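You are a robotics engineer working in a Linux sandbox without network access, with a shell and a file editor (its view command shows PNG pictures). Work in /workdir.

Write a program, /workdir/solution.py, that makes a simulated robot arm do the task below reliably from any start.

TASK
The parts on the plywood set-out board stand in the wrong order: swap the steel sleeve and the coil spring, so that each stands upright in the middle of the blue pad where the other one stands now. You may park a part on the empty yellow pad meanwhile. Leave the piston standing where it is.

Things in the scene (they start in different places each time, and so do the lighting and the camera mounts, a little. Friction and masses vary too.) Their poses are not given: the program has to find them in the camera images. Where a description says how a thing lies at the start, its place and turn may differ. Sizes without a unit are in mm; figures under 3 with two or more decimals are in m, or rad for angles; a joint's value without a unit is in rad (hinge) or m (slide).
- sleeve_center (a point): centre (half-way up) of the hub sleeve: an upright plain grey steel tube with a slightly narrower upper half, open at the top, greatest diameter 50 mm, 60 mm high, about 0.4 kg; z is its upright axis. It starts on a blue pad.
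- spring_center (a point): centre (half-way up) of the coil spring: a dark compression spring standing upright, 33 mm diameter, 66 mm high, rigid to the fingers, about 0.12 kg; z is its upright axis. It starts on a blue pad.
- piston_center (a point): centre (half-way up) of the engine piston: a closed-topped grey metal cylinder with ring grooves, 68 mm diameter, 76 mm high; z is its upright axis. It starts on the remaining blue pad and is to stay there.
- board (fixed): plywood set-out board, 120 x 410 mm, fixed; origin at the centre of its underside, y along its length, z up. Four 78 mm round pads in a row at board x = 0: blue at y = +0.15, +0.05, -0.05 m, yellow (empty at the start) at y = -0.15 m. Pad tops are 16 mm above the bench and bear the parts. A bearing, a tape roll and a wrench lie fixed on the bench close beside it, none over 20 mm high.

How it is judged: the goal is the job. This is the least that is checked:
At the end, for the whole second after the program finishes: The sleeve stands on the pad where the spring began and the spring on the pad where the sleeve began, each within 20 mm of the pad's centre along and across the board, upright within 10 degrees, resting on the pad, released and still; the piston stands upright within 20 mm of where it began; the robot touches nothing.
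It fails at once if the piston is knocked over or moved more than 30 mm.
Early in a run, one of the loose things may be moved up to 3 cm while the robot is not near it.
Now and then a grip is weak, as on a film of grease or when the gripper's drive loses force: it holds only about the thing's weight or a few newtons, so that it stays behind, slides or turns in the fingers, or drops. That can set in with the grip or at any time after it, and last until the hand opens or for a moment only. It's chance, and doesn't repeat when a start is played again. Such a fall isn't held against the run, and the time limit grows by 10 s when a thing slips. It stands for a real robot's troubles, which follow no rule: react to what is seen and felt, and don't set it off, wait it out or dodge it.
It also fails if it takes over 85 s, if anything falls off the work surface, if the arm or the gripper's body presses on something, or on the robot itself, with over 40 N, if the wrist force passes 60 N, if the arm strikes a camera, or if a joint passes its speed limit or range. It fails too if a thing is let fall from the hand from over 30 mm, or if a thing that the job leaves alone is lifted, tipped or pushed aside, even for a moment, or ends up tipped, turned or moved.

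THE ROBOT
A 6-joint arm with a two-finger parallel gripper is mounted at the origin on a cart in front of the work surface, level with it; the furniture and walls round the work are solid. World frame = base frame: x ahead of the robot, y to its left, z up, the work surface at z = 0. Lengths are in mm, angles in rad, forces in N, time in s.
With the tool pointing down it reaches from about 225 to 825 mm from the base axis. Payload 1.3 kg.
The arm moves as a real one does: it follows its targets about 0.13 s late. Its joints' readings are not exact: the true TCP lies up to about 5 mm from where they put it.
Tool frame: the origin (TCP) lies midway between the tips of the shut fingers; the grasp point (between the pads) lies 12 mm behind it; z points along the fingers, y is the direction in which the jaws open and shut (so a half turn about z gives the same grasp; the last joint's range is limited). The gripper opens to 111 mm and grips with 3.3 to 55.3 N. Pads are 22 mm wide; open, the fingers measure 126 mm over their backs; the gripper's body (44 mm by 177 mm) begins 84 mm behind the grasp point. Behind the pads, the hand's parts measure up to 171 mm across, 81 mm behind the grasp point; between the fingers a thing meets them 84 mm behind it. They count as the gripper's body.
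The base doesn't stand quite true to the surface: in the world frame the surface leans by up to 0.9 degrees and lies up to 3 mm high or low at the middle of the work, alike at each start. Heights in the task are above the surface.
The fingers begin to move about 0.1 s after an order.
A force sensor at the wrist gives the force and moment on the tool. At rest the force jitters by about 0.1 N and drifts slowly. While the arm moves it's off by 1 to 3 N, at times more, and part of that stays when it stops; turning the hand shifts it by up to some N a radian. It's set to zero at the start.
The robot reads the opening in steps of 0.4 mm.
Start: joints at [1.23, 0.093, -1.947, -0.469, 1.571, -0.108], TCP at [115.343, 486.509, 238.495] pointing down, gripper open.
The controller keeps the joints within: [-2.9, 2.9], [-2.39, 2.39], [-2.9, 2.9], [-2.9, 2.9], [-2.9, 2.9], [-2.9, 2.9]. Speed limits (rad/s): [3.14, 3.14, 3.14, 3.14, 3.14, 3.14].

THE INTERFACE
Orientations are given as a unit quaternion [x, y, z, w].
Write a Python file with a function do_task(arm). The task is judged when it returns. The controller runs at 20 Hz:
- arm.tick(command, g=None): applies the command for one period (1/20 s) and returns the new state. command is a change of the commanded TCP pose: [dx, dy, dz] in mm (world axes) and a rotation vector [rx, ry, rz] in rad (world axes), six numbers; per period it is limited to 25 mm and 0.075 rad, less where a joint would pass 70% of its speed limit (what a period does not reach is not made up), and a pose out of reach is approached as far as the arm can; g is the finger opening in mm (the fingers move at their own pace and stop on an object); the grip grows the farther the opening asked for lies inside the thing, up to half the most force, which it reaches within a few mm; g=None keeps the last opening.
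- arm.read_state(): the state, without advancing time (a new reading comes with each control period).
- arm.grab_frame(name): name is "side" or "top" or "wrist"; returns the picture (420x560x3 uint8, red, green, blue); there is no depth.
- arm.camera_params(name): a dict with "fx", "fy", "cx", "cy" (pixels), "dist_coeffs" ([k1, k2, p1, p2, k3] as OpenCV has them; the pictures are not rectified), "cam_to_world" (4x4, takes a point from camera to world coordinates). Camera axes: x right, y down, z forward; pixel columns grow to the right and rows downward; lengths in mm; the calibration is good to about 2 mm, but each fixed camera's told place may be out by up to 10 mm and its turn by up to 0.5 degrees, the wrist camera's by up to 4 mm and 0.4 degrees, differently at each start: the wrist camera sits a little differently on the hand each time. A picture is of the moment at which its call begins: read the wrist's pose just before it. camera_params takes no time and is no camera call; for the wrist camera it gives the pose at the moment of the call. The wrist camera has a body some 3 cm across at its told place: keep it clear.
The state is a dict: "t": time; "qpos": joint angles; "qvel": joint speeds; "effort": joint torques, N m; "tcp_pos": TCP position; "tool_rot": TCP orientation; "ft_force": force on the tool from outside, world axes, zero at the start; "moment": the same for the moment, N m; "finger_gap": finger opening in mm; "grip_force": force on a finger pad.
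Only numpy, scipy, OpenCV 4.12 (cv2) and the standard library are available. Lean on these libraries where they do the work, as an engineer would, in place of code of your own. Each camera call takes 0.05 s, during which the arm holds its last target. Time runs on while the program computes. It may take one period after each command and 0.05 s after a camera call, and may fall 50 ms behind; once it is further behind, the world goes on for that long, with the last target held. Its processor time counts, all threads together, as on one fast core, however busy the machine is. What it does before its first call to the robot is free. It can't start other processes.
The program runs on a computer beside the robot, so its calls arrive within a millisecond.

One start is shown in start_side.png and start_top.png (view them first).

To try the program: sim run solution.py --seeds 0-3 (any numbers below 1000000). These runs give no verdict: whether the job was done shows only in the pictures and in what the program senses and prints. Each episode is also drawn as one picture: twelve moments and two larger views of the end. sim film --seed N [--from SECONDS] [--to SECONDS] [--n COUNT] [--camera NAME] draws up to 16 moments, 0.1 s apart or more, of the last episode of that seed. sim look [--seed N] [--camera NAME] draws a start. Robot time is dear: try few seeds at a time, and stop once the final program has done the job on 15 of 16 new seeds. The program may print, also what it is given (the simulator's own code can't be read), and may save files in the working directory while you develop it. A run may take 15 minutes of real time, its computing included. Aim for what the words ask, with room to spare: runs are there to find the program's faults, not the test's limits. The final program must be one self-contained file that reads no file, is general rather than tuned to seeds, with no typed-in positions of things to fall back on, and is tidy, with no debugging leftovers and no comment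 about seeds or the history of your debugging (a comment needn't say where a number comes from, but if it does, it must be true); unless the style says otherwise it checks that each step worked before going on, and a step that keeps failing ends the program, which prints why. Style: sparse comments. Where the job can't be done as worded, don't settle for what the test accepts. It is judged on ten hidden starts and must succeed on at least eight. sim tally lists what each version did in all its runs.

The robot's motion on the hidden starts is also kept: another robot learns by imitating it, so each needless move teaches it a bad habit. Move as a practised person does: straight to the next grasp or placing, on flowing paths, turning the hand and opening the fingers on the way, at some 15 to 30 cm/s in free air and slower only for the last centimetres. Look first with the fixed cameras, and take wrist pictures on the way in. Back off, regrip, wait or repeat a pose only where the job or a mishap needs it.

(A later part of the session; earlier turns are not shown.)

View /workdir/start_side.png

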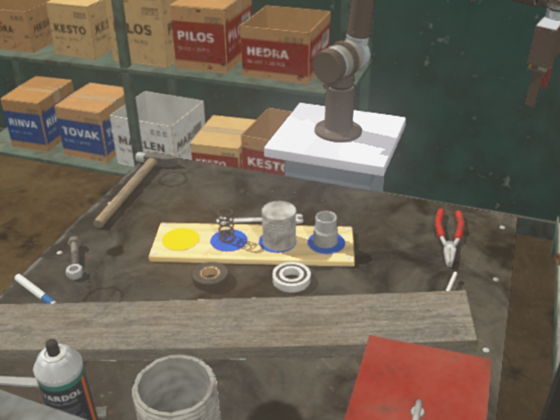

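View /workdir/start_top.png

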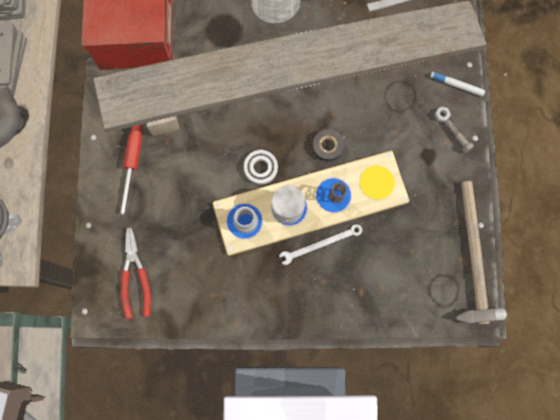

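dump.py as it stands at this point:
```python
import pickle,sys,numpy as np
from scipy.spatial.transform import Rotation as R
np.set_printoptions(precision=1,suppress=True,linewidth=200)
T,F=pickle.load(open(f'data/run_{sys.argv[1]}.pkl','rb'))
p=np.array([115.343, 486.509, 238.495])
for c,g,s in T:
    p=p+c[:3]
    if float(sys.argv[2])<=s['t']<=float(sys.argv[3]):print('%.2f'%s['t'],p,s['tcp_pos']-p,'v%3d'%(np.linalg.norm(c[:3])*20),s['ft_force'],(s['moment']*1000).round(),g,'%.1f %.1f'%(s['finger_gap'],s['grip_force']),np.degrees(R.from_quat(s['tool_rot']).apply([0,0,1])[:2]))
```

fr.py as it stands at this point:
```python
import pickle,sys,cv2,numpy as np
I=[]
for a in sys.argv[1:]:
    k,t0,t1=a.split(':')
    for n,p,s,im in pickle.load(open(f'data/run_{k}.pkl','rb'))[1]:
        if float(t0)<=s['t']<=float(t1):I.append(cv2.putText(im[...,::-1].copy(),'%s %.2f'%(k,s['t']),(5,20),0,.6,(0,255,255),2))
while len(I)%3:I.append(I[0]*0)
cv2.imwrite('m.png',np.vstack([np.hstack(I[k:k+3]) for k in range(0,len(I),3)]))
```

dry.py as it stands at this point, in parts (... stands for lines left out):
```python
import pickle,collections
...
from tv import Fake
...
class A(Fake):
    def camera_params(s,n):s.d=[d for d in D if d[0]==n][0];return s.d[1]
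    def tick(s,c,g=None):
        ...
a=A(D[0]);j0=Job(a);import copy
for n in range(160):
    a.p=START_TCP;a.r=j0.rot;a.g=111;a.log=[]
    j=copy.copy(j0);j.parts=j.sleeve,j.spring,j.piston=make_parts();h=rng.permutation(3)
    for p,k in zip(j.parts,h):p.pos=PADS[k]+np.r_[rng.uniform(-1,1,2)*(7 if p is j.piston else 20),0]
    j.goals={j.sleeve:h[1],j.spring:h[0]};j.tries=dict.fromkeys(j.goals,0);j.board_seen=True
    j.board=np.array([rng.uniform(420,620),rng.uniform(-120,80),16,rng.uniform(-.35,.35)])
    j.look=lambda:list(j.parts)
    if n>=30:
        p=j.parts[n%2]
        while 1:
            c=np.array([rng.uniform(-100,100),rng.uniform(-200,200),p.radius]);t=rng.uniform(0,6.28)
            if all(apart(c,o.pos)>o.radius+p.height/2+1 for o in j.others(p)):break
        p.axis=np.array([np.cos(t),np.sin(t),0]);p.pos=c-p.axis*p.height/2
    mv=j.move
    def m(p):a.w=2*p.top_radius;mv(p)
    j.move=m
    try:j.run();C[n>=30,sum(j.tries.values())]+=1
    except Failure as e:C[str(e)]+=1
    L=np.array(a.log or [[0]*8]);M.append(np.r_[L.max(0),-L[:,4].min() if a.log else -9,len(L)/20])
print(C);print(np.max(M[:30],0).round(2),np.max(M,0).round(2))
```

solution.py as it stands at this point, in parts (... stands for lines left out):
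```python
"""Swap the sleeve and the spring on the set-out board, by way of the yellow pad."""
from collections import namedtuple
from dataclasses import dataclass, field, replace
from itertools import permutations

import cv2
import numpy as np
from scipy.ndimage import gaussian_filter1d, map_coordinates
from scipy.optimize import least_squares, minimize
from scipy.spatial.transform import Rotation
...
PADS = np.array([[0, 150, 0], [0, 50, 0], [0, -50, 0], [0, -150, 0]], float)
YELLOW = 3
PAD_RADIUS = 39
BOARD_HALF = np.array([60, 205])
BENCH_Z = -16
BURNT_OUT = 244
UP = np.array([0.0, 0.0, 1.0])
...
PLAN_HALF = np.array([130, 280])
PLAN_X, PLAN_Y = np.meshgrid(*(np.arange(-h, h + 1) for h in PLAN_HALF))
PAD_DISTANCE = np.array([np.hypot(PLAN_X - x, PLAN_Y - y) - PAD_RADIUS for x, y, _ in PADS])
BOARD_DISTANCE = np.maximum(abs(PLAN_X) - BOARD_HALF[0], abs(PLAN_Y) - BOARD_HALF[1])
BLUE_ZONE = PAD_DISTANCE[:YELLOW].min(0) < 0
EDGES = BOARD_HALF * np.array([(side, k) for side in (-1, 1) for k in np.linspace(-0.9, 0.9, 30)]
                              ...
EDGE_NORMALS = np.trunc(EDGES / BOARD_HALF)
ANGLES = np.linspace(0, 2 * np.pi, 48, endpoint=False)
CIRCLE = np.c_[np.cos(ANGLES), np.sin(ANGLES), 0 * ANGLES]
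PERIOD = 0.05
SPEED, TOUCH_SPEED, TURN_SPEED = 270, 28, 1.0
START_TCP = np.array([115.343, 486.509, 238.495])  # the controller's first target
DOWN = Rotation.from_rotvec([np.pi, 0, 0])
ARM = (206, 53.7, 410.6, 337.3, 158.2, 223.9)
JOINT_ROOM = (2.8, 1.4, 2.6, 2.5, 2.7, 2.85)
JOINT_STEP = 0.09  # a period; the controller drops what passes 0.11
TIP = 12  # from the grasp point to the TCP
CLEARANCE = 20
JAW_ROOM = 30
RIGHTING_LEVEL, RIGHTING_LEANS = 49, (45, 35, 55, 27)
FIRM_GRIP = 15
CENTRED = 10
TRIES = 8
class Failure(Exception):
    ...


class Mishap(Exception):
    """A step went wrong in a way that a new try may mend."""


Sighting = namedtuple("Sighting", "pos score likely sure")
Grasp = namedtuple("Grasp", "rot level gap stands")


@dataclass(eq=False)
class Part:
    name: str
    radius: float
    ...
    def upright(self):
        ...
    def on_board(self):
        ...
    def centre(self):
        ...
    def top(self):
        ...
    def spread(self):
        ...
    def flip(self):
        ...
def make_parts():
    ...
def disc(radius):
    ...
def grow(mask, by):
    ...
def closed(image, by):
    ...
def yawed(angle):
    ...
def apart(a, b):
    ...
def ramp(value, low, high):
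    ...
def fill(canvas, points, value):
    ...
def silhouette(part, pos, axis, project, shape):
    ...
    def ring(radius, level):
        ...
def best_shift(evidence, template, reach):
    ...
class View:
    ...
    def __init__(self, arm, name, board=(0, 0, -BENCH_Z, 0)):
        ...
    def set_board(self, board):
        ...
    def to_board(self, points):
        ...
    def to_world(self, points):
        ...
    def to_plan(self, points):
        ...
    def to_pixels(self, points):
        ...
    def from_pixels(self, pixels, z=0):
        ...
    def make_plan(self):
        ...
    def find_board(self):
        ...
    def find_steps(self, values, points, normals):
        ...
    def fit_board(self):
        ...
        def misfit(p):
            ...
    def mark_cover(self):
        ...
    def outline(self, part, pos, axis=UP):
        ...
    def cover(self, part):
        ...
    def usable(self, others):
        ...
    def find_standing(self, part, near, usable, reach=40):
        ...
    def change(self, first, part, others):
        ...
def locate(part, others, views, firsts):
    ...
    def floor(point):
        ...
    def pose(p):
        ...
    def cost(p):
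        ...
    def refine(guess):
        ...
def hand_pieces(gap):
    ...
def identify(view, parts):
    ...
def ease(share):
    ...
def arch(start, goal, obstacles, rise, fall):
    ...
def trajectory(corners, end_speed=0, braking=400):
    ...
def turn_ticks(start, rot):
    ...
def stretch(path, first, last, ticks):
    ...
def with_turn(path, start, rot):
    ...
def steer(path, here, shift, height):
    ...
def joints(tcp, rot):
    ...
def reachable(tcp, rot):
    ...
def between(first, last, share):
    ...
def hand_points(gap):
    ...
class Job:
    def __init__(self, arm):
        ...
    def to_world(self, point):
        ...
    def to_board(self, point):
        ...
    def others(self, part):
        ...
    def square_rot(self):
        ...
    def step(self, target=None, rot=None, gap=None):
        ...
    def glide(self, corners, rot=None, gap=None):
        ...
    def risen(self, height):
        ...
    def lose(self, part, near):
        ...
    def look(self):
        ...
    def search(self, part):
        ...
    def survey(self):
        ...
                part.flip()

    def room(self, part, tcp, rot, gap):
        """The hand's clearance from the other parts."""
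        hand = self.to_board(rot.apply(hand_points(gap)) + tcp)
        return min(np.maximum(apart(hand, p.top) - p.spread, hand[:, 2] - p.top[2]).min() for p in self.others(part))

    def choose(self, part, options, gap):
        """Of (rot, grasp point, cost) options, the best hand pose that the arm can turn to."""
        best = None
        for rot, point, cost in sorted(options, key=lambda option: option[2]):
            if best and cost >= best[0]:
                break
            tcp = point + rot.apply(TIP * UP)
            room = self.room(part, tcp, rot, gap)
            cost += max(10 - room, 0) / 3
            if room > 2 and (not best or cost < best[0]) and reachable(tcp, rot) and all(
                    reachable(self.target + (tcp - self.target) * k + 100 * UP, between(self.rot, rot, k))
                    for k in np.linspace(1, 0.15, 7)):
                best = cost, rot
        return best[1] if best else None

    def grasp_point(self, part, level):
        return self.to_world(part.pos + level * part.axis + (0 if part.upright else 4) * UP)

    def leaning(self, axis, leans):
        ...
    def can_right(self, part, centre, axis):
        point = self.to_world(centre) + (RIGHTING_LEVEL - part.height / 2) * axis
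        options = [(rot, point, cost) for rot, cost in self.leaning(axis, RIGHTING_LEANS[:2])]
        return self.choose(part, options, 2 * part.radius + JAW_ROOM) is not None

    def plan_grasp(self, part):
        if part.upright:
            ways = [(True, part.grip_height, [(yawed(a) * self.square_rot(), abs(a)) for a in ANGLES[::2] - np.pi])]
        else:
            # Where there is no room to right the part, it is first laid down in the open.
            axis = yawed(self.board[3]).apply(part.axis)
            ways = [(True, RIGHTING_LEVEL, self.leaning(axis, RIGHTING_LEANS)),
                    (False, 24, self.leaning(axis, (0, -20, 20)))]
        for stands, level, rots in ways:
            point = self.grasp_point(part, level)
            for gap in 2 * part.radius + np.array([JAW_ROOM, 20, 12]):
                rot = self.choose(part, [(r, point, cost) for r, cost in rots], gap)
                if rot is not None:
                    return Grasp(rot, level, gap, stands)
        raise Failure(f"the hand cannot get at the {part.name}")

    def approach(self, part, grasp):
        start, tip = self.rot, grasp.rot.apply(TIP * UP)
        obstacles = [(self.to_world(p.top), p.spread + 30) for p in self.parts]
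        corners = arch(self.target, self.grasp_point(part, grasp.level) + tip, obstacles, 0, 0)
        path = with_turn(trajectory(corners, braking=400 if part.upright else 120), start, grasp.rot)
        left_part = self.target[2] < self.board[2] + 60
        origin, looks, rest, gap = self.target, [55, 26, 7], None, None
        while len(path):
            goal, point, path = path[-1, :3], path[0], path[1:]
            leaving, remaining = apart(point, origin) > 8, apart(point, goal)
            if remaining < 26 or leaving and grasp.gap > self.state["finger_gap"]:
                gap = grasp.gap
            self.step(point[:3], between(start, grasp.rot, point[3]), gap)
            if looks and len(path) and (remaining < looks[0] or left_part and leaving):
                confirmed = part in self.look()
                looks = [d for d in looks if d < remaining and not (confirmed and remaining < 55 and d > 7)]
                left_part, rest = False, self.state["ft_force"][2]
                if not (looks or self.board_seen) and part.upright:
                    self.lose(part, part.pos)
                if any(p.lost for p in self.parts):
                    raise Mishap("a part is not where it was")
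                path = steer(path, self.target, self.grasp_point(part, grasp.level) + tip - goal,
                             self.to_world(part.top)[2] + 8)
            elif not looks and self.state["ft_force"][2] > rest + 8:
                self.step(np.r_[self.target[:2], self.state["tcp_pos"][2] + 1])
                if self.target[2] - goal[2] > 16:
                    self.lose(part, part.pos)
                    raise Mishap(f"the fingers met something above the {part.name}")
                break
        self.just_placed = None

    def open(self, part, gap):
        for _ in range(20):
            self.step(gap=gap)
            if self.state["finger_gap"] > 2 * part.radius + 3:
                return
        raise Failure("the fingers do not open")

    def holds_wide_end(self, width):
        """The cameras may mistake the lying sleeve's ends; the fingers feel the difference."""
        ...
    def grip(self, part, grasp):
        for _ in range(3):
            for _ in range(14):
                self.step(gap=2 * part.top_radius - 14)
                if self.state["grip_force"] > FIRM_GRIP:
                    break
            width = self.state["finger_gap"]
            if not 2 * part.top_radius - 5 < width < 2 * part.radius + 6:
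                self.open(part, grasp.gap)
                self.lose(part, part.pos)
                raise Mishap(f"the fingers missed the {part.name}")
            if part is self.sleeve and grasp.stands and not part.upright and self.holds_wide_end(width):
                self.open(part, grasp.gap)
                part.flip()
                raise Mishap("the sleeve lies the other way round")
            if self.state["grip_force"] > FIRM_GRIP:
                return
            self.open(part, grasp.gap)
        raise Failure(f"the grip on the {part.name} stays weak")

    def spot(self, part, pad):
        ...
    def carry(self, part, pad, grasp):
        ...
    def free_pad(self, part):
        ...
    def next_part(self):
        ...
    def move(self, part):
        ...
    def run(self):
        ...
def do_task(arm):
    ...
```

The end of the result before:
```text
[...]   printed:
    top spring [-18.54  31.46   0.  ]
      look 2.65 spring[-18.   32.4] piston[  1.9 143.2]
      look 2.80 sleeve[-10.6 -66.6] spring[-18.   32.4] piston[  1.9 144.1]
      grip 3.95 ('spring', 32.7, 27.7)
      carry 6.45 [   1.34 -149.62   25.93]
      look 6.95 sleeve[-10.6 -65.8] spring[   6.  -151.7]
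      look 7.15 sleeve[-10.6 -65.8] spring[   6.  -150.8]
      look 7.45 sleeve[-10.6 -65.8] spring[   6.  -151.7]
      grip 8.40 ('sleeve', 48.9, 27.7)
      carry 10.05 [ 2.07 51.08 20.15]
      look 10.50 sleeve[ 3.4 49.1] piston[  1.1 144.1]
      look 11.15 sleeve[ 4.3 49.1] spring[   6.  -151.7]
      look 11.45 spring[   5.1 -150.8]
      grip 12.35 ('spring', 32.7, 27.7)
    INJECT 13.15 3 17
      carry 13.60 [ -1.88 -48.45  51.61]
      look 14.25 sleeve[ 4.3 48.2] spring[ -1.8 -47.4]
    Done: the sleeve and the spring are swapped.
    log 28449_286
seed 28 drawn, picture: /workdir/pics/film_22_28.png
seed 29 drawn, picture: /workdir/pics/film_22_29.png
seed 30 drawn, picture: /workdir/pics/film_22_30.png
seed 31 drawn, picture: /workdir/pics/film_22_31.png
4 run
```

```bash
cd /workdir; python3 dump.py 31309_1194 12.7 14.1; echo; python3 dump.py 27541_768 21.1 22.2; echo; python3 dump.py 27541_768 25.5 26.4;  python3 dump.py 27541_768 13.3 13.9; python3 fr.py 31309_1194:7.5:7.86 31309_1194:12:15 31309_1194:18.1:18.3; sim film --seed 29 --from 12.5 --to 14.0 --n 16 --camera wrist
```

```bash
cd /workdir; ls -t pics | head -2
```

```text
12.72 [517.6  25.9  45.3] [ 3.7 -0.7 14.2] v 90 [-0.4  0.6 -0.6] [-306.  -56.    8.] 63.0 63.0 0.0 [-6.2 25. ]
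12.77 [517.6  25.9  41.1] [ 3.4 -0.  13.2] v 84 [-0.3  0.7 -0.6] [-310.  -44.   13.] 63.0 63.0 0.0 [-6.3 25. ]
12.82 [517.6  25.9  37.2] [ 2.8  0.9 12.2] v 78 [ 0.4 -0.2 -0.5] [-322.  -53.   -5.] 63.0 63.0 0.0 [-6.3 25. ]
12.87 [517.6  25.9  33.5] [ 2.1  2.  11. ] v 73 [-0.1  0.5 -0.5] [-293.  -49.   13.] 63.0 63.0 0.0 [-6.4 25. ]
12.92 [517.6  25.9  30.1] [ 1.6  2.7 10. ] v 67 [-0.4  0.9 -0. ] [-233.  -63.   10.] 63.0 63.0 0.0 [-6.5 25.1]
12.97 [517.6  25.9  27.1] [1.2 1.7 9. ] v 61 [-0.8  0.4 -0.5] [-314.  -57.   14.] 63.0 63.0 0.0 [-6.5 25.1]
13.02 [517.6  25.9  24.3] [1.  1.3 8.1] v 55 [-1.1 -0.2  0.2] [-304.  -68.   -5.] 63.0 63.0 0.0 [-6.5 25.1]
13.07 [517.6  25.9  21.8] [0.7 1.1 7.3] v 49 [-0.2  0.7 -0. ] [-300.  -58.   -6.] 63.0 63.0 0.0 [-6.5 25.1]
13.12 [517.6  25.9  19.6] [0.5 0.7 6.4] v 43 [-0.6  0.7 -0.1] [-294.  -60.   12.] 63.0 63.0 0.0 [-6.5 25.1]
13.17 [517.6  25.9  17.7] [0.4 0.4 5.6] v 37 [-0.9  0.3 -0.5] [-299.  -80.   -3.] 63.0 63.0 0.0 [-6.5 25.1]
13.22 [517.6  25.9  16.1] [0.3 0.2 4.9] v 31 [-0.7  0.  -0.4] [-302.  -65.   11.] 63.0 63.0 0.0 [-6.5 25.2]
13.27 [517.6  25.9  14.8] [0.3 0.1 4.1] v 25 [-0.7  0.4 -0.6] [-323.  -53.    3.] 63.0 63.0 0.0 [-6.5 25.2]
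13.32 [517.6  25.9  13.8] [ 0.6 -0.2  4.2] v 20 [-3.  -0.2  4.9] [-88. 533. 250.] 63.0 63.0 2.1 [-6.4 25.2]
13.37 [517.6  25.9  13.4] [ 0.9 -0.5  4.3] v  9 [-6.6 -0.6 12.3] [ 420. 1648.  532.] 63.0 63.0 6.0 [-6.2 25.3]
13.42 [517.6  25.9  18.6] [ 1.1 -0.7 -1.1] v105 [-7.6 -0.4 14.4] [ 604. 2101.  610.] None 63.0 7.4 [-6.1 25.6]
13.47 [517.6  25.9  18.6] [ 1.2 -0.9 -0.9] v  0 [-7.4 -0.1 12.2] [ 550. 1892.  542.] 19.0 63.0 6.1 [-6.  25.9]
13.52 [517.6  25.9  18.6] [ 1.2 -1.  -0.8] v  0 [-7.   0.2 11. ] [ 511. 1728.  499.] 19.0 63.0 5.6 [-6.  26.1]
13.57 [517.6  25.9  18.6] [-0.3 -1.4 -1.3] v  0 [-12.7  -0.5  18.1] [ 914. 3079.  920.] 19.0 59.5 9.4 [-6.2 25.9]
13.62 [517.6  25.9  18.6] [-3.  -2.1 -1.9] v  0 [-20.4  -0.5  27. ] [1540. 5063. 1583.] 19.0 53.5 14.0 [-6.6 25.8]
13.67 [517.6  25.9  18.6] [-6.3 -3.  -2.4] v  0 [-30.7  -2.7  38.4] [2158. 7362. 2427.] 19.0 46.1 19.5 [-7.1 25.6]
13.72 [517.6  25.9  18.6] [-9.4 -3.8 -2.7] v  0 [-37.3  -4.   44. ] [2366. 8749. 3051.] 63.0 38.4 22.6 [-7.4 25.5]
13.77 [517.6  25.9  19.7] [-8.8 -3.9 -3.6] v 21 [-30.5  -3.3  36.9] [1936. 7400. 2524.] 100 34.8 30.2 [-7.3 25.4]
13.82 [517.6  25.9  21.9] [-6.7 -3.4 -5.3] v 44 [-18.1  -1.1  24.1] [1313. 4425. 1473.] 100 38.7 11.9 [-7.  25.6]
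13.87 [517.6  25.9  26. ] [-4.1 -2.5 -8.5] v 81 [-3.3 -0.1  8. ] [234. 846. 237.] 100 45.1 3.8 [-6.6 25.7]
13.92 [517.6  25.9  31.7] [ -2.4  -2.1 -13.4] v114 [1.8 1.6 0.7] [-128. -252. -135.] 100 52.1 0.2 [-6.5 25.7]
13.97 [517.6  25.9  39.1] [ -4.8  -1.9 -19.9] v147 [-0.3  1.7 -0.3] [-199.  -68.  -20.] 100 59.8 0.0 [-7.  25.5]
14.02 [517.6  25.9  48.1] [ -6.   -1.1 -25.1] v179 [-0.3  1.9 -1.1] [-299.  -33.   24.] 100 67.9 0.0 [-7.2 25.5]
14.07 [517.6  25.9  58.7] [ -4.9  -0.3 -28.5] v212 [-0.1  0.9 -0.9] [-316.  -81.    8.] 100 75.7 0.0 [-7.2 25.4]

21.14 [407.6  84.2  27.1] [0.5 1.4 5.8] v 38 [-0.3 -0.1 -0.8] [412.  -5.   1.] 79.0 78.8 0.0 [ -1.  -40.4]
21.19 [407.6  84.2  25.5] [0.4 1.1 5. ] v 32 [-0.5 -0.4 -1.4] [407.   3. -13.] 79.0 78.8 0.0 [ -1.1 -40.5]
21.24 [407.6  84.2  24.1] [0.3 0.8 4.2] v 26 [-0.4 -0.2 -0.5] [413.  16.   8.] 79.0 78.8 0.0 [ -1.1 -40.5]
21.29 [407.6  84.2  23.1] [0.2 0.6 3.4] v 20 [-0.5 -0.5 -0.8] [419.  -2.  14.] 79.0 78.8 0.0 [ -1.1 -40.5]
21.34 [407.6  84.2  22.6] [0.2 0.4 2.4] v  9 [-0.4 -0.2 -0.8] [417.  -3. -11.] 79.0 78.8 0.0 [ -1.1 -40.5]
21.39 [407.6  84.2  22.2] [0.1 0.3 1.8] v  9 [-0.5 -0.3 -0.8] [418.   4.   0.] 79.0 78.8 0.0 [ -1.1 -40.5]
21.44 [407.6  84.2  21.7] [0.1 0.2 1.5] v  9 [-0.1 -0.3 -1. ] [406. -11.  12.] 79.0 78.8 0.0 [ -1.1 -40.5]
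21.49 [407.6  84.2  21.7] [0.2 0.1 1. ] v  0 [-1.   0.3  0.1] [266.  79. -79.] 29.0 78.8 0.7 [ -1.1 -40.5]
21.54 [407.6  84.2  21.7] [0.2 0.4 0.7] v  0 [-1.9  1.3  0.6] [ 312.   90. -174.] 29.0 78.8 1.0 [ -1.1 -40.5]
21.59 [407.6  84.2  21.7] [1.  0.1 0.9] v  0 [ 0.7  0.6 -0.6] [ 350. -117.   85.] 29.0 75.7 0.2 [ -1.  -40.5]
21.64 [407.6  84.2  21.7] [ 1.  -0.4  0.9] v  0 [ 0.3 -0.3 -0.5] [ 274. -146.  106.] 29.0 69.3 0.4 [ -1.  -40.6]
21.69 [407.6  84.2  21.7] [ 1.2 -0.3  0.9] v  0 [0.8 0.  0.1] [ 282. -144.  117.] 29.0 62.0 0.4 [ -1.  -40.6]
21.74 [407.6  84.2  21.7] [-0.5 -0.3  0.4] v  0 [-8.4  1.4  8.2] [ -691.   915. -1313.] 29.0 54.2 11.1 [ -1.1 -40.6]
21.79 [407.6  84.2  21.7] [-2.4 -0.7  0.3] v  0 [-15.3   2.8  17. ] [-1599.  1771. -1915.] 29.0 48.2 36.8 [ -1.1 -40.7]
21.84 [407.6  84.2  21.7] [-2.6 -0.8  0.1] v  0 [-15.7   4.   17.9] [-1633.  1786. -2136.] 79.0 48.2 37.8 [ -1.2 -40.7]
21.89 [407.6  84.2  21.7] [-2.6 -0.8  0.1] v  0 [-15.8   3.7  17.8] [-1689.  1787. -2123.] 79.0 48.2 37.9 [ -1.1 -40.7]
21.94 [407.6  84.2  21.7] [-3.6 -0.8 -0.1] v  0 [-22.6   4.9  24.7] [-2445.  2778. -3040.] 79.0 51.7 13.0 [ -1.3 -40.7]
21.99 [407.6  84.2  21.7] [-5.5 -0.9 -0.3] v  0 [-30.9   6.2  34.3] [-3494.  3605. -4071.] 79.0 57.7 17.5 [ -1.3 -40.8]
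22.04 [407.6  84.2  22.8] [-6.8 -1.3 -1.6] v 22 [-34.7   6.7  38.8] [-4147.  3892. -4616.] 61.0 65.1 19.8 [ -1.3 -40.9]
22.14 [407.6  84.2  25.3] [-4.8 -2.1 -3.7] v 49 [-15.5   2.4  18.5] [-1876.  1623. -2064.] 61.0 73.2 9.4 [ -1.2 -41. ]
22.19 [407.7  84.2  29.8] [-2.5 -2.4 -7.5] v 90 [-0.3  0.5  3.2] [ -33. -109.    0.] 61.0 68.3 1.9 [ -0.9 -41. ]

25.54 [403.4  68.4  33.8] [ 2.  -1.1  6.8] v 45 [-0.2 -0.2 -0.6] [-470.   50.  -16.] 61.0 60.9 0.0 [ 1.8 40.3]
25.59 [403.4  68.4  31.9] [ 1.5 -0.8  5.9] v 38 [ 0.  -0.1 -0.7] [-466.   46.    1.] 61.0 60.9 0.0 [ 1.8 40.3]
25.64 [403.4  68.4  30.3] [ 1.2 -0.7  5.1] v 32 [ 0.  -0.3 -0.6] [-455.   50.    3.] 61.0 60.9 0.0 [ 1.8 40.4]
25.69 [403.4  68.4  29. ] [ 0.9 -0.5  4.2] v 26 [-0.4 -0.6 -0.6] [-459.   34.    0.] 61.0 60.9 0.0 [ 1.8 40.4]
25.74 [403.4  68.4  27.9] [ 0.7 -0.4  3.5] v 21 [-0.4 -0.5 -0.5] [-474.   54.   -1.] 61.0 60.9 0.0 [ 1.8 40.4]
25.79 [403.4  68.4  27.4] [ 0.5 -0.3  2.5] v  9 [-1.  -0.8  0. ] [-483.    2.  -17.] 61.0 60.9 0.0 [ 1.8 40.4]
25.84 [403.4  68.4  27. ] [ 0.9 -0.7  2.2] v  9 [-0.9 -1.   0.4] [-482.  -18.  -53.] 61.0 60.9 0.0 [ 1.9 40.4]
25.89 [403.4  68.4  26.5] [ 1.2 -1.2  2.1] v  9 [-0.9 -0.5  0.8] [-405.  -71.  -43.] 61.0 60.9 0.0 [ 2.  40.5]
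25.94 [403.4  68.4  26.5] [ 1.4 -1.9  1.5] v  0 [-0.6 -0.7  1.1] [-407.  -86.  -46.] 29.0 60.9 0.0 [ 2.1 40.5]
25.99 [403.4  68.4  26.5] [ 1.3 -2.6  1. ] v  0 [-0.9 -0.9  0.8] [-429.  -71.  -35.] 29.0 60.9 0.0 [ 2.1 40.5]
26.04 [403.4  68.4  26.5] [ 1.1 -3.2  0.6] v  0 [-0.5 -1.   0.5] [-446.  -42.  -38.] 29.0 57.4 0.0 [ 2.2 40.5]
26.09 [403.4  68.4  26.5] [ 0.6 -3.7  0.1] v  0 [-1.5 -2.   0.6] [-485.   65.   74.] 29.0 51.0 0.3 [ 2.1 40.4]
26.14 [403.4  68.4  26.5] [ 0.7 -3.6  0.1] v  0 [-1.1 -1.8  0.9] [-470.   25.   -2.] 29.0 48.2 27.3 [ 2.1 40.4]
26.19 [403.4  68.4  27.6] [ 0.7 -3.6 -1. ] v 22 [-1.4 -1.6  1.3] [-439.   35.    8.] None 48.2 27.3 [ 2.1 40.4]
26.24 [403.4  68.4  29.9] [ 0.8 -3.5 -3.2] v 45 [-1.5 -2.4  1.7] [-510.   33.   -8.] None 48.2 27.4 [ 2.1 40.4]
26.29 [403.4  68.4  34. ] [ 0.8 -3.1 -7.3] v 83 [ 0.7 -2.6  0.7] [-657. -233. -268.] None 48.2 27.3 [ 2.1 40.5]
26.34 [403.4  68.4  39.9] [ -1.2  -2.5 -12.8] v117 [ 0.1 -1.7 -1.9] [-896. -164. -169.] None 48.2 27.2 [ 1.7 40.4]
26.39 [403.4  68.4  47.4] [ -3.6  -1.3 -18.5] v150 [-0.1 -0.8 -4.7] [-1072.   -21.   -36.] None 48.2 27.2 [ 1.3 40.4]
13.34 [476.3 195.8  24.2] [-0.3  0.9  1.8] v  9 [-0.6  0.3 -1.2] [405. -48.  -5.] 63.0 63.0 0.0 [ -4.8 -40.2]
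13.39 [476.3 195.8  23.8] [-0.3  0.8  1.5] v  9 [-0.4  0.2 -1.1] [421. -26. -11.] 63.0 63.0 0.0 [ -4.8 -40.2]
13.44 [476.3 195.8  23.8] [-0.1  0.6  0.9] v  0 [-0.7  0.4 -0.6] [411. -49. -11.] 19.0 63.0 0.0 [ -4.8 -40.2]
13.49 [476.3 195.8  23.8] [-0.   0.5  0.6] v  0 [-1.   0.2 -0. ] [302.  43. -77.] 19.0 63.0 0.5 [ -4.8 -40.2]
13.54 [476.3 195.8  23.8] [0.3 0.6 0.6] v  0 [-0.8  0.7  0.6] [269.  49. -80.] 19.0 59.5 0.8 [ -4.8 -40.2]
13.59 [476.3 195.8  23.8] [0.2 0.2 0.8] v  0 [-1.6 -0.9  2.2] [-104.  268. -244.] 19.0 53.2 2.2 [ -4.8 -40.3]
13.64 [476.3 195.8  23.8] [-1.2  0.1  0.7] v  0 [-8.  -0.7  8.3] [-929. 1249. -948.] 19.0 45.8 5.2 [ -4.9 -40.3]
13.69 [476.3 195.8  23.8] [-0.5  0.1  1.4] v  0 [-6.3 -0.4  9.4] [-1165.  1140.  -792.] 19.0 38.0 6.4 [ -4.7 -40.4]
13.74 [476.3 195.8  23.8] [ 1.6 -0.3  1.8] v  0 [-0.8  0.2  5.8] [-351.  298. -164.] 19.0 32.7 30.3 [ -4.5 -40.4]
13.79 [476.3 195.8  24.9] [ 1.9 -0.5  0.8] v 22 [-0.2  0.8  4.7] [-242.  189.  -70.] None 32.7 30.8 [ -4.4 -40.4]
13.84 [476.3 195.8  27.2] [ 1.9 -0.4 -1.5] v 46 [-0.3  1.   4.6] [-251.  199.  -78.] None 32.7 30.9 [ -4.4 -40.5]
13.89 [476.3 195.8  31.5] [ 1.9 -0.4 -5.8] v 84 [-0.4  0.8  5.3] [-255.  218.  -97.] None 32.7 30.8 [ -4.4 -40.4]
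picture: /workdir/pics/part_3_29.png
```

```text
part_3_29.png
film_22_31.png
```

```bash
cd /workdir; python3 - <<'E'
s=open('solution.py').read()
def rep(a,b):
    global s
    assert s.count(a)==1,(a,s.count(a))
    s=s.replace(a,b)
def span(a,b,new):
    global s
    i=s.index(a);j=s.index(b,i);s=s[:i]+new+s[j:]
rep('''    def open(self, part, gap):
        for _ in range(20):
            self.step(gap=gap)
''','''    def work_fingers(self, gap):
        """One period of finger motion, yielding upward so that a tip that drags cannot wedge."""
        self.step(self.target + np.clip((self.state["ft_force"][2] - 5) / 2, 0, 3) * UP, gap=gap)

    def open(self, part, gap):
        for _ in range(20):
            self.work_fingers(gap)
''')
rep("self.step(gap=2 * part.top_radius - 14)","self.work_fingers(2 * part.top_radius - 14)")
rep('self.state["tcp_pos"][2] + 1])','self.state["tcp_pos"][2] + 4])')
rep("self.target[2] - goal[2] > 16","self.target[2] - goal[2] > 19")
rep("(0 if part.upright else 4) * UP","(0 if part.upright else 0.3 * part.radius) * UP")
rep("def choose(self, part, options, gap):","def choose(self, part, options, gap, least_room=4):")
rep("if room > 2 and","if room > least_room and")
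span("        for stands, level, rots in ways:",'        raise Failure(f"the hand cannot','''        for least_room, (stands, level, rots), spare in product((10, 4), ways, (JAW_ROOM, 20, 12)):
            point, gap = self.grasp_point(part, level), 2 * part.radius + spare
            rot = self.choose(part, [(r, point, cost) for r, cost in rots], gap, least_room)
            if rot is not None:
                return Grasp(rot, level, gap, stands)
''')
rep("import permutations","import permutations, product")
rep("options, 2 * part.radius + JAW_ROOM) is not None","options, 2 * part.radius + JAW_ROOM, 12) is not None")
open('solution.py','w').write(s)
E
python3 dry.py; (cat solution.py trace.py hook.py harness.py; echo "SALT=2;DELAY=(11,22)") > dev.py; sim run dev.py --seeds 29-30; sed -n '/^class Job/,$p' solution.py
```

```text
Counter({(True, 3): 100, (False, 3): 30, (True, 4): 27, 'the hand cannot get at the spring': 2, 'the hand cannot get at the sleeve': 1})
[13.5   0.02  1.23  0.82  2.47  1.35  1.57  2.33 -1.48 16.4 ] [13.5   0.05  1.23  1.15  2.74  2.53  2.65  2.84 -0.58 32.15]
seed 29: ran (10.51 s, 1.31 s of it while the program computed)
  peaks (forces smoothed over 0.04 s; joint_speed as a share of its limit): {'wrist_N': 3.98, 'joint_speed': 0.25}
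  printed:
      look 2.00 
      look 2.20 spring[ 18.6 166.6]
      look 2.35 spring[ 18.6 166.6]
      grip 3.25 ('spring', 32.7, 27.7)
    INJECT 3.75 1 11
      carry 4.30 [ 12.02  41.08 132.53]
    Trying again: the spring slipped from the fingers.
      search 7.80 (array([48.02, 76.06, 16.65]), array([ 0.48, -0.88, -0.02]))
    Stopped: the hand cannot get at the spring.
    log 31309_184
seed 30: ran (45.35 s, 1.3 s of it while the program computed)
  peaks (forces smoothed over 0.04 s; joint_speed as a share of its limit): {'wrist_N': 16.35, 'joint_speed': 0.58}
  printed:
      look 1.80 
      look 2.00 sleeve[-14.6 131.7] spring[-11.7  51.3]
      look 2.15 sleeve[-14.6 132.6] spring[-11.7  51.3]
      grip 3.10 ('sleeve', 48.9, 27.7)
    INJECT 3.9 1 17
      carry 4.50 [ -4.92 -60.51 119.86]
    Trying again: the sleeve slipped from the fingers.
      search 8.35 (array([-72.39, -35.82,  11.15]), array([ 0.92,  0.39, -0.04]))
      look 11.75 
      look 12.05 piston[  6.9 -64.5]
      look 12.30 
      grip 13.60 ('spring', 34.1, 26.0)
      carry 17.40 [  0.64 147.52  37.43]
      look 17.80 spring[  4.3 130.3]
      look 19.25 spring[  4.3 131.2] piston[  5.1 -64.5]
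      look 19.70 spring[  4.3 132. ] piston[  6.8 -66.2]
      look 20.10 spring[  4.3 130.3] piston[  6.8 -67.1]
      grip 21.40 ('sleeve', 49.6, 27.2)
      carry 23.50 [-4.3  49.1  23.66]
      look 23.55 spring[  1.8 132. ] piston[  5.2 -66.3]
      look 24.90 spring[  1. 132.] piston[  3.7 -65.5]
      grip 26.75 ('sleeve', 52.4, 0.0)
    Trying again: the sleeve lies the other way round.
      look 26.80 piston[  3.1 -63.8]
      look 29.20 piston[  5.7 -66.4]
      grip 30.75 ('sleeve', 47.5, 27.7)
      carry 34.05 [-3.98 49.91 63.6 ]
      look 34.65 sleeve[ 3.1 52.3]
      look 36.15 spring[  2.7 128.5]
      look 37.30 sleeve[11.1 47. ] spring[  4.5 129.4]
      grip 38.25 ('spring', 32.7, 27.7)
      carry 39.75 [  1.23 150.49  29.71]
      look 40.20 spring[  4.3 150.9]
      look 40.45 sleeve[11.1 47. ] spring[  4.3 150.9]
      look 40.75 sleeve[11.1 47.9] spring[  4.3 150.9]
      grip 41.70 ('sleeve', 48.6, 27.7)
      carry 43.15 [ 1.75 51.53 18.83]
      look 44.00 sleeve[ 0.  50.9] spring[  4.3 150.9]
    Done: the sleeve and the spring are swapped.
    log 27541_881
seed 29 drawn, picture: /workdir/pics/film_24_29.png
seed 30 drawn, picture: /workdir/pics/film_24_30.png
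2 run
class Job:
    def __init__(self, arm):
        self.arm = arm
        self.state = arm.read_state()
        ahead = Rotation.from_quat(self.state["tool_rot"]).apply([1, 0, 0])
        self.target = START_TCP
        self.rot = self.start_rot = yawed(np.arctan2(ahead[1], ahead[0])) * DOWN
        self.parts = self.sleeve, self.spring, self.piston = make_parts()
        top = View(arm, "top")
        if not (top.find_board() and top.fit_board()):
            raise Failure("the board is not to be seen")
        homes = identify(top, self.parts)
        self.goals = {self.sleeve: homes[self.spring], self.spring: homes[self.sleeve]}
        self.board = np.r_[top.to_world(top.eye * (-BENCH_Z - top.board[2]) / top.eye[2]), top.board[3]]
        side = View(arm, "side", self.board)
        self.firsts = [top, side] if side.fit_board() else [top]
        top.parts = side.parts = [replace(part) for part in self.parts]
        self.trim = np.zeros(3)  # from where the wrist camera sees things to where the hand meets them
        self.board_seen = False
        self.just_placed = None
        self.fell_at = np.zeros(3)
        self.end_widths = []
        self.tries = dict.fromkeys(self.goals, 0)

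    def to_world(self, point):
        return yawed(self.board[3]).apply(point + self.trim) + self.board[:3]

    def to_board(self, point):
        return yawed(-self.board[3]).apply(point - self.board[:3]) - self.trim

    def others(self, part):
        return [p for p in self.parts if p is not part and not p.lost]

    def square_rot(self):
        """Pointing down with the jaws across the board."""
        return yawed(self.board[3] + np.pi / 2) * DOWN

    def step(self, target=None, rot=None, gap=None):
        target = self.target if target is None else np.array(target)
        rot = self.rot if rot is None else rot
        count = int(abs(joints(target, rot) - joints(self.target, self.rot)).max() / JOINT_STEP) + 1
        command = np.r_[target - self.target, (rot * self.rot.inv()).as_rotvec()] / count
        for _ in range(count):
            self.state = self.arm.tick(command, gap)
        self.target, self.rot = target, rot

    def glide(self, corners, rot=None, gap=None):
        rot, start = self.rot if rot is None else rot, self.rot
        path = stretch(trajectory([self.target, *corners]), 0, None, turn_ticks(start, rot))
        for i, point in enumerate(path, 1):
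            self.step(point, between(start, rot, ease(i / len(path))), gap)

    def risen(self, height):
        return np.r_[self.target[:2], max(self.target[2], self.board[2] + height)]

    def lose(self, part, near):
        part.lost, self.fell_at = True, near

    def look(self):
        """Update the board and the parts from a wrist picture; returns the parts it confirms."""
        view = View(self.arm, "wrist", self.board)
        if not view.fit_board():
            return []
        self.board, self.board_seen = view.board, True
        confirmed = []
        for part in self.others(None):
            usable, outline = view.usable(self.others(part)), view.outline(part, part.pos)
            shown = (outline * usable).sum() / max(outline.sum(), 1)
            if not part.on_board or shown < 0.1:
                continue
            seen = view.find_standing(part, part.pos, usable)
            if seen.sure:
                confirmed.append(part)
            if seen.likely:
                if part is self.just_placed and apart(seen.pos, part.pos) < 13:
                    self.trim[0] -= 0.8 * (seen.pos[0] - part.pos[0])
                    self.just_placed = None
                part.pos = seen.pos
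            elif part in self.goals and shown > 0.5 and apart(view.state["tcp_pos"], view.to_world(part.pos)) < 50:
                self.lose(part, part.pos)
        return confirmed

    def search(self, part):
        """Find a lost part: standing below the hand, or else anywhere, with the arm out of the way."""
        self.just_placed = None
        self.glide([self.risen(135)], gap=100)
        view = View(self.arm, "wrist", self.board)
        if view.fit_board():
            seen = view.find_standing(part, self.fell_at, view.usable(self.others(part)), 80)
            if seen.sure:
                part.pos, part.axis, part.lost = seen.pos, UP, False
                return
        self.survey()

    def survey(self):
        self.glide([self.risen(160), START_TCP], self.start_rot)
        before = None
        for _ in range(15):
            views = [View(self.arm, first.name, first.board) for first in self.firsts]
            now = cv2.blur(views[0].image, (3, 3))
            if before is not None and (cv2.absdiff(now, before).max(2) > 25).sum() < 20:
                break
            before = now
            for _ in range(3):
                self.step()
        for view in views:
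            view.make_plan()
            view.mark_cover()
        self.sleeve.lost = self.spring.lost = True  # the one may have struck the other
        for part in (self.sleeve, self.spring):
            pose = locate(part, self.others(part), views, self.firsts)
            if pose is None:
                raise Failure(f"the {part.name} is nowhere to be seen")
            (part.pos, part.axis), part.lost = pose, False
            if part.on_board:
                seen = views[0].find_standing(part, part.pos, views[0].usable(self.others(part)), 6)
                part.pos = seen.pos if seen.likely else part.pos
            # The spring's ends look alike; it most likely toppled away from its foot.
            if part is self.spring and (part.centre - self.fell_at)[:2] @ part.axis[:2] < 0:
                part.flip()

    def room(self, part, tcp, rot, gap):
        """The hand's clearance from the other parts."""
        hand = self.to_board(rot.apply(hand_points(gap)) + tcp)
        return min(np.maximum(apart(hand, p.top) - p.spread, hand[:, 2] - p.top[2]).min() for p in self.others(part))

    def choose(self, part, options, gap, least_room=4):
        """Of (rot, grasp point, cost) options, the best hand pose that the arm can turn to."""
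        best = None
        for rot, point, cost in sorted(options, key=lambda option: option[2]):
            if best and cost >= best[0]:
                break
            tcp = point + rot.apply(TIP * UP)
            room = self.room(part, tcp, rot, gap)
            cost += max(10 - room, 0) / 3
            if room > least_room and (not best or cost < best[0]) and reachable(tcp, rot) and all(
                    reachable(self.target + (tcp - self.target) * k + 100 * UP, between(self.rot, rot, k))
                    for k in np.linspace(1, 0.15, 7)):
                best = cost, rot
        return best[1] if best else None

    def grasp_point(self, part, level):
        return self.to_world(part.pos + level * part.axis + (0 if part.upright else 0.3 * part.radius) * UP)

    def leaning(self, axis, leans):
        """(rot, cost) of hands astride a lying part's world axis, leaning so many degrees over its top end."""
        heading = yawed(np.arctan2(axis[1], axis[0]))
        rots = [(heading * Rotation.from_euler("y", lean, degrees=True) * yawed(half) * DOWN, lean)
                for lean in leans for half in (0, np.pi)]
        return [(r, abs(lean - leans[0]) / 10 + (r * self.square_rot().inv()).magnitude()) for r, lean in rots]

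    def can_right(self, part, centre, axis):
        point = self.to_world(centre) + (RIGHTING_LEVEL - part.height / 2) * axis
        options = [(rot, point, cost) for rot, cost in self.leaning(axis, RIGHTING_LEANS[:2])]
        return self.choose(part, options, 2 * part.radius + JAW_ROOM, 12) is not None

    def plan_grasp(self, part):
        if part.upright:
            ways = [(True, part.grip_height, [(yawed(a) * self.square_rot(), abs(a)) for a in ANGLES[::2] - np.pi])]
        else:
            # Where there is no room to right the part, it is first laid down in the open.
            axis = yawed(self.board[3]).apply(part.axis)
            ways = [(True, RIGHTING_LEVEL, self.leaning(axis, RIGHTING_LEANS)),
                    (False, 24, self.leaning(axis, (0, -20, 20)))]
        for least_room, (stands, level, rots), spare in product((10, 4), ways, (JAW_ROOM, 20, 12)):
            point, gap = self.grasp_point(part, level), 2 * part.radius + spare
            rot = self.choose(part, [(r, point, cost) for r, cost in rots], gap, least_room)
            if rot is not None:
                return Grasp(rot, level, gap, stands)
        raise Failure(f"the hand cannot get at the {part.name}")

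    def approach(self, part, grasp):
        start, tip = self.rot, grasp.rot.apply(TIP * UP)
        obstacles = [(self.to_world(p.top), p.spread + 30) for p in self.parts]
        corners = arch(self.target, self.grasp_point(part, grasp.level) + tip, obstacles, 0, 0)
        path = with_turn(trajectory(corners, braking=400 if part.upright else 120), start, grasp.rot)
        left_part = self.target[2] < self.board[2] + 60
        origin, looks, rest, gap = self.target, [55, 26, 7], None, None
        while len(path):
            goal, point, path = path[-1, :3], path[0], path[1:]
            leaving, remaining = apart(point, origin) > 8, apart(point, goal)
            if remaining < 26 or leaving and grasp.gap > self.state["finger_gap"]:
                gap = grasp.gap
            self.step(point[:3], between(start, grasp.rot, point[3]), gap)
            if looks and len(path) and (remaining < looks[0] or left_part and leaving):
                confirmed = part in self.look()
                looks = [d for d in looks if d < remaining and not (confirmed and remaining < 55 and d > 7)]
                left_part, rest = False, self.state["ft_force"][2]
                if not (looks or self.board_seen) and part.upright:
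                    self.lose(part, part.pos)
                if any(p.lost for p in self.parts):
                    raise Mishap("a part is not where it was")
                path = steer(path, self.target, self.grasp_point(part, grasp.level) + tip - goal,
                             self.to_world(part.top)[2] + 8)
            elif not looks and self.state["ft_force"][2] > rest + 8:
                self.step(np.r_[self.target[:2], self.state["tcp_pos"][2] + 4])
                if self.target[2] - goal[2] > 19:
                    self.lose(part, part.pos)
                    raise Mishap(f"the fingers met something above the {part.name}")
                break
        self.just_placed = None

    def work_fingers(self, gap):
        """One period of finger motion, yielding upward so that a tip that drags cannot wedge."""
        self.step(self.target + np.clip((self.state["ft_force"][2] - 5) / 2, 0, 3) * UP, gap=gap)

    def open(self, part, gap):
        for _ in range(20):
            self.work_fingers(gap)
            if self.state["finger_gap"] > 2 * part.radius + 3:
                return
        raise Failure("the fingers do not open")

    def holds_wide_end(self, width):
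        """The cameras may mistake the lying sleeve's ends; the fingers feel the difference."""
        felt = self.end_widths
        wide = width > 2 * self.sleeve.radius - 1 and (not felt or len(felt) == 1 and width > felt[0])
        self.end_widths = felt + [width] if wide else []
        return wide

    def grip(self, part, grasp):
        for _ in range(3):
            for _ in range(14):
                self.work_fingers(2 * part.top_radius - 14)
                if self.state["grip_force"] > FIRM_GRIP:
                    break
            width = self.state["finger_gap"]
            if not 2 * part.top_radius - 5 < width < 2 * part.radius + 6:
                self.open(part, grasp.gap)
                self.lose(part, part.pos)
                raise Mishap(f"the fingers missed the {part.name}")
            if part is self.sleeve and grasp.stands and not part.upright and self.holds_wide_end(width):
                self.open(part, grasp.gap)
                part.flip()
                raise Mishap("the sleeve lies the other way round")
            if self.state["grip_force"] > FIRM_GRIP:
                return
            self.open(part, grasp.gap)
        raise Failure(f"the grip on the {part.name} stays weak")

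    def spot(self, part, pad):
        """The middle of a pad, or as near to it as the piston allows."""
        away = (PADS[pad] - self.piston.pos) * [1, 1, 0]
        distance = np.linalg.norm(away)
        return PADS[pad] + away / distance * np.clip(part.radius + self.piston.radius + 8 - distance, 0, 9)

    def carry(self, part, pad, grasp):
        point = self.state["tcp_pos"] - self.rot.apply(TIP * UP)
        hold = self.rot.inv().apply(point - self.to_world(part.centre)) * [1, 0, 1]
        axis = self.rot.inv().apply(yawed(self.board[3]).apply(part.axis))
        centre = self.spot(part, pad) + (part.height / 2 if grasp.stands else part.radius) * UP
        if grasp.stands:
            righted = Rotation.align_vectors([UP], [self.rot.apply(axis)])[0] * self.rot
            rots = [yawed(a) * righted for a in ANGLES[::2]]
        else:
            rots = [yawed(a) * self.rot for a in ANGLES[::4]]
            rots = [r for r in rots if self.can_right(part, centre, r.apply(axis))] or rots
        rot = self.choose(part, [(r, self.to_world(centre) + r.apply(hold), (r * self.rot.inv()).magnitude())
                                 for r in rots], 2 * part.radius + 14)
        if rot is None:
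            self.open(part, grasp.gap)
            raise Failure(f"there is no room to set the {part.name} down")
        goal, start = self.to_world(centre) + rot.apply(hold + TIP * UP), self.rot
        hang = goal - self.to_world(self.spot(part, pad))
        # A part not yet visited may have shifted since it was seen.
        obstacles = [(self.to_world(p.top) + hang + 8 * UP, p.spread + part.spread + 25 * (self.tries.get(p) == 0))
                     for p in self.others(part)]
        rise, fall = (52, 26) if part.upright else (90, 50)
        path = trajectory(arch(self.target, goal + 7 * UP, obstacles, rise, fall), TOUCH_SPEED)
        path = with_turn(path, start, rot)
        feeling = path[-1] - np.outer(np.arange(1, 18), [0, 0, TOUCH_SPEED * PERIOD, 0])
        empty, loads, held_at = self.state["ft_force"][2], [], self.state["tcp_pos"]
        for i, point in enumerate(np.r_[path, feeling]):
            self.step(point[:3], between(start, rot, point[3]))
            if self.state["grip_force"] > 1:
                held_at = self.state["tcp_pos"]
            if self.state["finger_gap"] < 2 * part.top_radius - 9:
                self.lose(part, self.to_board(held_at))
                raise Mishap(f"the {part.name} slipped from the fingers")
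            loads.append(self.state["ft_force"][2])
            above = self.state["tcp_pos"][2] - goal[2]
            if i > max(path[:, 2].argmax(), 12) and above < 30 and apart(self.state["tcp_pos"], goal) < 20:
                carried = np.median(loads[-12:-2])
                if loads[-1] > (carried + 2.7 if above < 10 else max(carried + 5, empty + 3)):
                    break
        self.just_placed = part if part.upright and (rot * self.square_rot().inv()).magnitude() < 0.2 else None
        part.axis = UP if grasp.stands else yawed(-self.board[3]).apply(rot.apply(axis))
        part.pos = centre - part.axis * part.height / 2
        gap = grasp.gap if self.room(part, goal, rot, grasp.gap) > 5 else 2 * part.radius + 12
        self.step(np.r_[self.target[:2], self.state["tcp_pos"][2]], gap=gap)
        self.open(part, gap)

    def free_pad(self, part):
        """Its own goal if that is free, or else the yellow pad, or None."""
        for pad in (self.goals[part], YELLOW):
            if all(apart(p.centre, PADS[pad]) > p.spread + part.radius + (6 if pad == YELLOW else 18)
                   for p in self.goals if p is not part):
                return pad
        return None

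    def next_part(self):
        todo = [p for p, pad in self.goals.items() if not p.on_board or apart(p.pos, self.spot(p, pad)) > CENTRED]
        hand = self.to_board(self.target)
        return min(todo, default=None, key=lambda p: (
            self.free_pad(p) is None, p.on_board, self.free_pad(p) == YELLOW, abs(p.pos[1] - hand[1])))

    def move(self, part):
        self.tries[part] += 1
        if self.tries[part] > TRIES:
            raise Failure(f"the {part.name} is not in its place after {TRIES} tries")
        grasp = self.plan_grasp(part)
        self.approach(part, grasp)
        pad = self.free_pad(part)
        if pad is None:
            raise Mishap(f"no pad is free for the {part.name}")
        self.grip(part, grasp)
        self.carry(part, pad, grasp)
        if self.next_part() is None:
            self.glide([self.risen(110)])
            if part not in self.look():
                self.lose(part, part.pos)

    def run(self):
        while True:
            for part in self.goals:
                if part.lost:
                    self.search(part)
            part = self.next_part()
            if part is None:
                return
            try:
                self.move(part)
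            except Mishap as mishap:
                print(f"Trying again: {mishap}.")


def do_task(arm):
    cv2.setNumThreads(1)
    try:
        Job(arm).run()
        print("Done: the sleeve and the spring are swapped.")
    except Failure as failure:
        print(f"Stopped: {failure}.")
```

```bash
cd /workdir; python3 - <<'E'
s=open('solution.py').read()
def rep(a,b):
    global s
    assert s.count(a)==1,(a,s.count(a))
    s=s.replace(a,b)
def span(a,b,new):
    global s
    i=s.index(a);j=s.index(b,i);s=s[:i]+new+s[j:]
rep('"rot level gap stands"','"rot level width gap stands"')
span("    def plan_grasp",'        raise Failure(f"the hand cannot','''    def plan_grasp(self, part):
        across = 2 * part.radius
        if part.upright:
            rots = [(yawed(a) * self.square_rot(), abs(a)) for a in ANGLES[::2] - np.pi]
            ways = [(True, part.grip_height, across, rots)]
        else:
            # Where there is no room to right the part, it is first laid down in the open.
            axis = yawed(self.board[3]).apply(part.axis)
            ways = [(True, RIGHTING_LEVEL, across, self.leaning(axis, RIGHTING_LEANS)),
                    (False, 24, across, self.leaning(axis, (0, -20, 20))),
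                    (False, part.height / 2, part.height, self.leaning(np.cross(axis, UP), (0, -20, 20)))]
        for least_room, (stands, level, width, rots), spare in product((10, 4), ways, (JAW_ROOM, 20, 12)):
            point = self.grasp_point(part, level)
            rot = self.choose(part, [(r, point, cost) for r, cost in rots], width + spare, least_room)
            if rot is not None:
                return Grasp(rot, level, width, width + spare, stands)
''')
span("    def open(",'        raise Failure("the fingers do','''    def release(self, grasp):
        for _ in range(20):
            self.work_fingers(grasp.gap)
            if self.state["finger_gap"] > grasp.width + 3:
                return
''')
s=s.replace("self.open(part, grasp.gap)","self.release(grasp)")
span("        gap = grasp.gap if self.room","\n    def free_pad",'''        if self.room(part, goal, rot, grasp.gap) < 5:
            grasp = grasp._replace(gap=grasp.width + 12)
        self.step(np.r_[self.target[:2], self.state["tcp_pos"][2]], gap=grasp.gap)
        self.release(grasp)
        self.unchecked.add(part)
''')
rep("self.work_fingers(2 * part.top_radius - 14)","self.work_fingers(grasp.width - 20)")
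rep("not 2 * part.top_radius - 5 < width < 2 * part.radius + 6","abs(width - grasp.width) > 8")
rep("2 * part.top_radius - 9","grasp.width - 13")
rep("2 * part.radius + 14","grasp.width + 14")
rep("        self.end_widths = []\n","        self.end_widths = []\n        self.unchecked = set()\n")
rep('''                part.pos = seen.pos
            elif part in self.goals''','''                part.pos = seen.pos
            elif part in self.goals''')
rep('''                confirmed.append(part)
''','''                confirmed.append(part)
                self.unchecked.discard(part)
''')
rep('''        part.lost, self.fell_at = True, near
''','''        part.lost, self.fell_at = True, near
        self.unchecked.discard(part)
''')
rep('''            if part not in self.look():
                self.lose(part, part.pos)
''','''            self.look()
            for unseen in list(self.unchecked):
                self.lose(unseen, unseen.pos)
''')
open('solution.py','w').write(s)
s=open('dry.py').read()
s=s.replace("j.look=lambda:list(j.parts)","j.unchecked=set();j.look=lambda:j.unchecked.clear() or list(j.parts)").replace("mv=j.move","mv=j.grip").replace("def m(p):a.w=2*p.top_radius;mv(p)","def m(p,g):a.w=g.width-2;mv(p,g)").replace("j.move=m","j.grip=m")
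open('dry.py','w').write(s)
E
python3 dry.py; (cat solution.py trace.py hook.py harness.py; echo "SALT=2;DELAY=(11,22)") > dev.py; sim run dev.py --seeds 29; cat solution.py trace.py harness.py > dev.py; sim run dev.py --seeds 100-102
```

```text
seed 29: ran (52.09 s, 2.44 s of it while the program computed)
  peaks (forces smoothed over 0.04 s; joint_speed as a share of its limit): {'wrist_N': 7.35, 'joint_speed': 0.5}
  printed:
      look 2.00 
      look 2.20 spring[ 18.6 166.6]
      look 2.35 spring[ 18.6 166.6]
      grip 3.25 ('spring', 32.7, 27.7)
    INJECT 3.75 1 11
      carry 4.30 [ 12.02  41.08 132.53]
    Trying again: the spring slipped from the fingers.
      search 7.80 (array([48.02, 76.06, 16.65]), array([ 0.48, -0.88, -0.02]))
      look 11.40 piston[-5.7 45.3]
      look 11.60 piston[-5.7 45.3]
      look 11.85 piston[-6.6 46.2]
      grip 13.45 ('spring', 66.2, 27.6)
      carry 16.15 [   0.39 -150.23    6.63]
      look 16.20 sleeve[  7.7 -53.7]
      look 16.30 sleeve[  7.7 -54.5]
      grip 20.35 ('spring', 66.5, 27.6)
    Trying again: the fingers missed the spring.
      search 25.20 (array([   1.93, -156.38,   16.61]), array([-0.88, -0.48, -0.  ]))
      look 29.54 sleeve[  8.6 -55.4] piston[-6.6 47.9]
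      look 29.79 sleeve[  7.7 -55.4]
      look 29.99 sleeve[  8.6 -55.4]
      grip 31.39 ('spring', 32.7, 27.5)
      carry 33.59 [   5.6  -142.8     8.45]
      look 33.64 sleeve[  8.6 -54.5]
      look 35.09 sleeve[  8.6 -54.5] piston[-5.7 46.2]
      grip 36.64 ('spring', 32.7, 27.5)
      carry 40.44 [   0.02 -153.08   39.18]
      look 40.84 sleeve[  8.6 -54.5]
      look 41.54 sleeve[  8.6 -55.4] spring[   0.  -159.3]
      look 42.39 sleeve[  8.6 -54.5] spring[   0.9 -158.4] piston[-5.7 47.1]
      grip 43.34 ('sleeve', 48.6, 27.7)
      carry 45.64 [  1.35 149.68  20.85]
      look 46.09 sleeve[  4.3 150. ]
      look 47.14 spring[   0.9 -159.3] piston[-5.7 47.1]
      look 47.44 spring[   0.9 -158.4]
      grip 48.34 ('spring', 32.7, 27.7)
      carry 49.94 [  0.74 -49.    30.99]
      look 50.74 spring[  0.9 -49.1] piston[-5.7 46.2]
    Done: the sleeve and the spring are swapped.
    log 31309_1015
seed 29 drawn, picture: /workdir/pics/film_25_29.png
1 run
seed 100: ran (17.6 s)
  peaks (forces smoothed over 0.04 s; joint_speed as a share of its limit): {'wrist_N': 6.44, 'joint_speed': 0.25}
  printed:
      look 2.20 sleeve[ 9.  66.8] spring[ 17.6 162. ]
      look 2.50 sleeve[ 9.9 65.9] spring[ 16.7 163.7]
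      grip 3.40 ('spring', 32.7, 27.7)
      carry 6.35 [   0.85 -148.49   25.1 ]
      look 6.80 spring[   5.1 -150. ] piston[  1.  -49.2]
      look 7.50 sleeve[10.7 66.8] piston[  1.8 -46.6]
      look 7.80 sleeve[10.7 66.8] piston[  2.7 -46.6]
      grip 8.75 ('sleeve', 48.6, 27.6)
      carry 10.40 [  1.13 150.62  18.58]
      look 10.90 sleeve[  0.  154.3]
      look 11.90 piston[  1.8 -47.5]
      look 12.10 spring[   4.2 -150. ] piston[  1.  -50.1]
      look 12.20 spring[   5.1 -149.1] piston[  1.  -50.1]
      grip 13.15 ('spring', 32.7, 27.7)
      carry 15.45 [ 1.31 51.38 32.16]
      look 16.25 sleeve[  0.  154.3] spring[ 0.9 50.9] piston[  1.8 -49.2]
    Done: the sleeve and the spring are swapped.
    log 28063_326
seed 101: ran (16.0 s)
  peaks (forces smoothed over 0.04 s; joint_speed as a share of its limit): {'wrist_N': 6.92, 'joint_speed': 0.25}
  printed:
      look 2.60 spring[ 5.9 46.1] piston[ -2.9 154.9]
      look 2.90 spring[ 5.1 46.1] piston[ -2.9 154.9]
      grip 3.80 ('spring', 32.7, 27.7)
      carry 6.30 [   1.15 -150.64   26.85]
      look 6.75 sleeve[  0.1 -56.8] spring[   3.4 -150. ]
      look 7.00 sleeve[  0.1 -56. ] spring[   3.4 -150. ]
      look 7.30 sleeve[ -0.8 -56.8] spring[   3.4 -151.7]
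      grip 8.25 ('sleeve', 48.6, 27.7)
      carry 9.90 [ 2.15 50.95 19.57]
      look 10.35 sleeve[ 2.6 50. ] piston[ -2.9 154.9]
      look 11.00 sleeve[ 2.6 50. ] spring[   3.4 -151.7]
      look 11.30 spring[   3.4 -150. ]
      grip 12.20 ('spring', 32.7, 27.7)
      carry 13.85 [  1.27 -49.38  30.63]
      look 14.65 sleeve[ 2.6 50. ] spring[  0.  -50.9]
    Done: the sleeve and the spring are swapped.
    log 28988_294
seed 102: ran (15.8 s)
  peaks (forces smoothed over 0.04 s; joint_speed as a share of its limit): {'wrist_N': 7.72, 'joint_speed': 0.21}
  printed:
      look 2.35 sleeve[14.5 57.8] piston[  1.9 148. ]
      look 2.65 sleeve[12.7 57.8] piston[  1.9 148. ]
      grip 3.60 ('sleeve', 48.9, 27.7)
      carry 6.05 [   1.75 -148.96   15.1 ]
      look 6.55 sleeve[   2.6 -148.3] spring[  2.8 -65.7]
      look 6.75 sleeve[   2.6 -147.4] spring[  1.9 -65.7]
      look 7.05 sleeve[   2.6 -148.3] spring[  1.9 -65.7]
      grip 8.00 ('spring', 32.7, 27.7)
      carry 9.65 [ 2.54 50.19 32.  ]
      look 10.10 spring[ 2.6 50. ] piston[  1.9 148.8]
      look 10.70 sleeve[   2.6 -148.3] spring[ 2.6 50. ]
      look 11.00 sleeve[   2.6 -148.3]
      grip 11.95 ('sleeve', 48.9, 27.7)
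      carry 13.60 [  1.75 -48.88  19.24]
      look 14.45 sleeve[  0.9 -50. ] spring[ 2.6 50. ]
    Done: the sleeve and the spring are swapped.
    log 31926_290
seed 100 drawn, picture: /workdir/pics/film_28_100.png
seed 101 drawn, picture: /workdir/pics/film_28_101.png
seed 102 drawn, picture: /workdir/pics/film_28_102.png
3 run
Traceback (most recent call last):
  File "/workdir/dry.py", line 30, in <module>
    try:j.run();C[n>=30,sum(j.tries.values())]+=1
        ~~~~~^^
  File "<string>", line 898, in run
  File "<string>", line 877, in move
  File "<string>", line 747, in approach
  File "<string>", line 602, in step
  File "/workdir/dry.py", line 10, in tick
    w=s.w
      ^^^
AttributeError: 'A' object has no attribute 'w'
```

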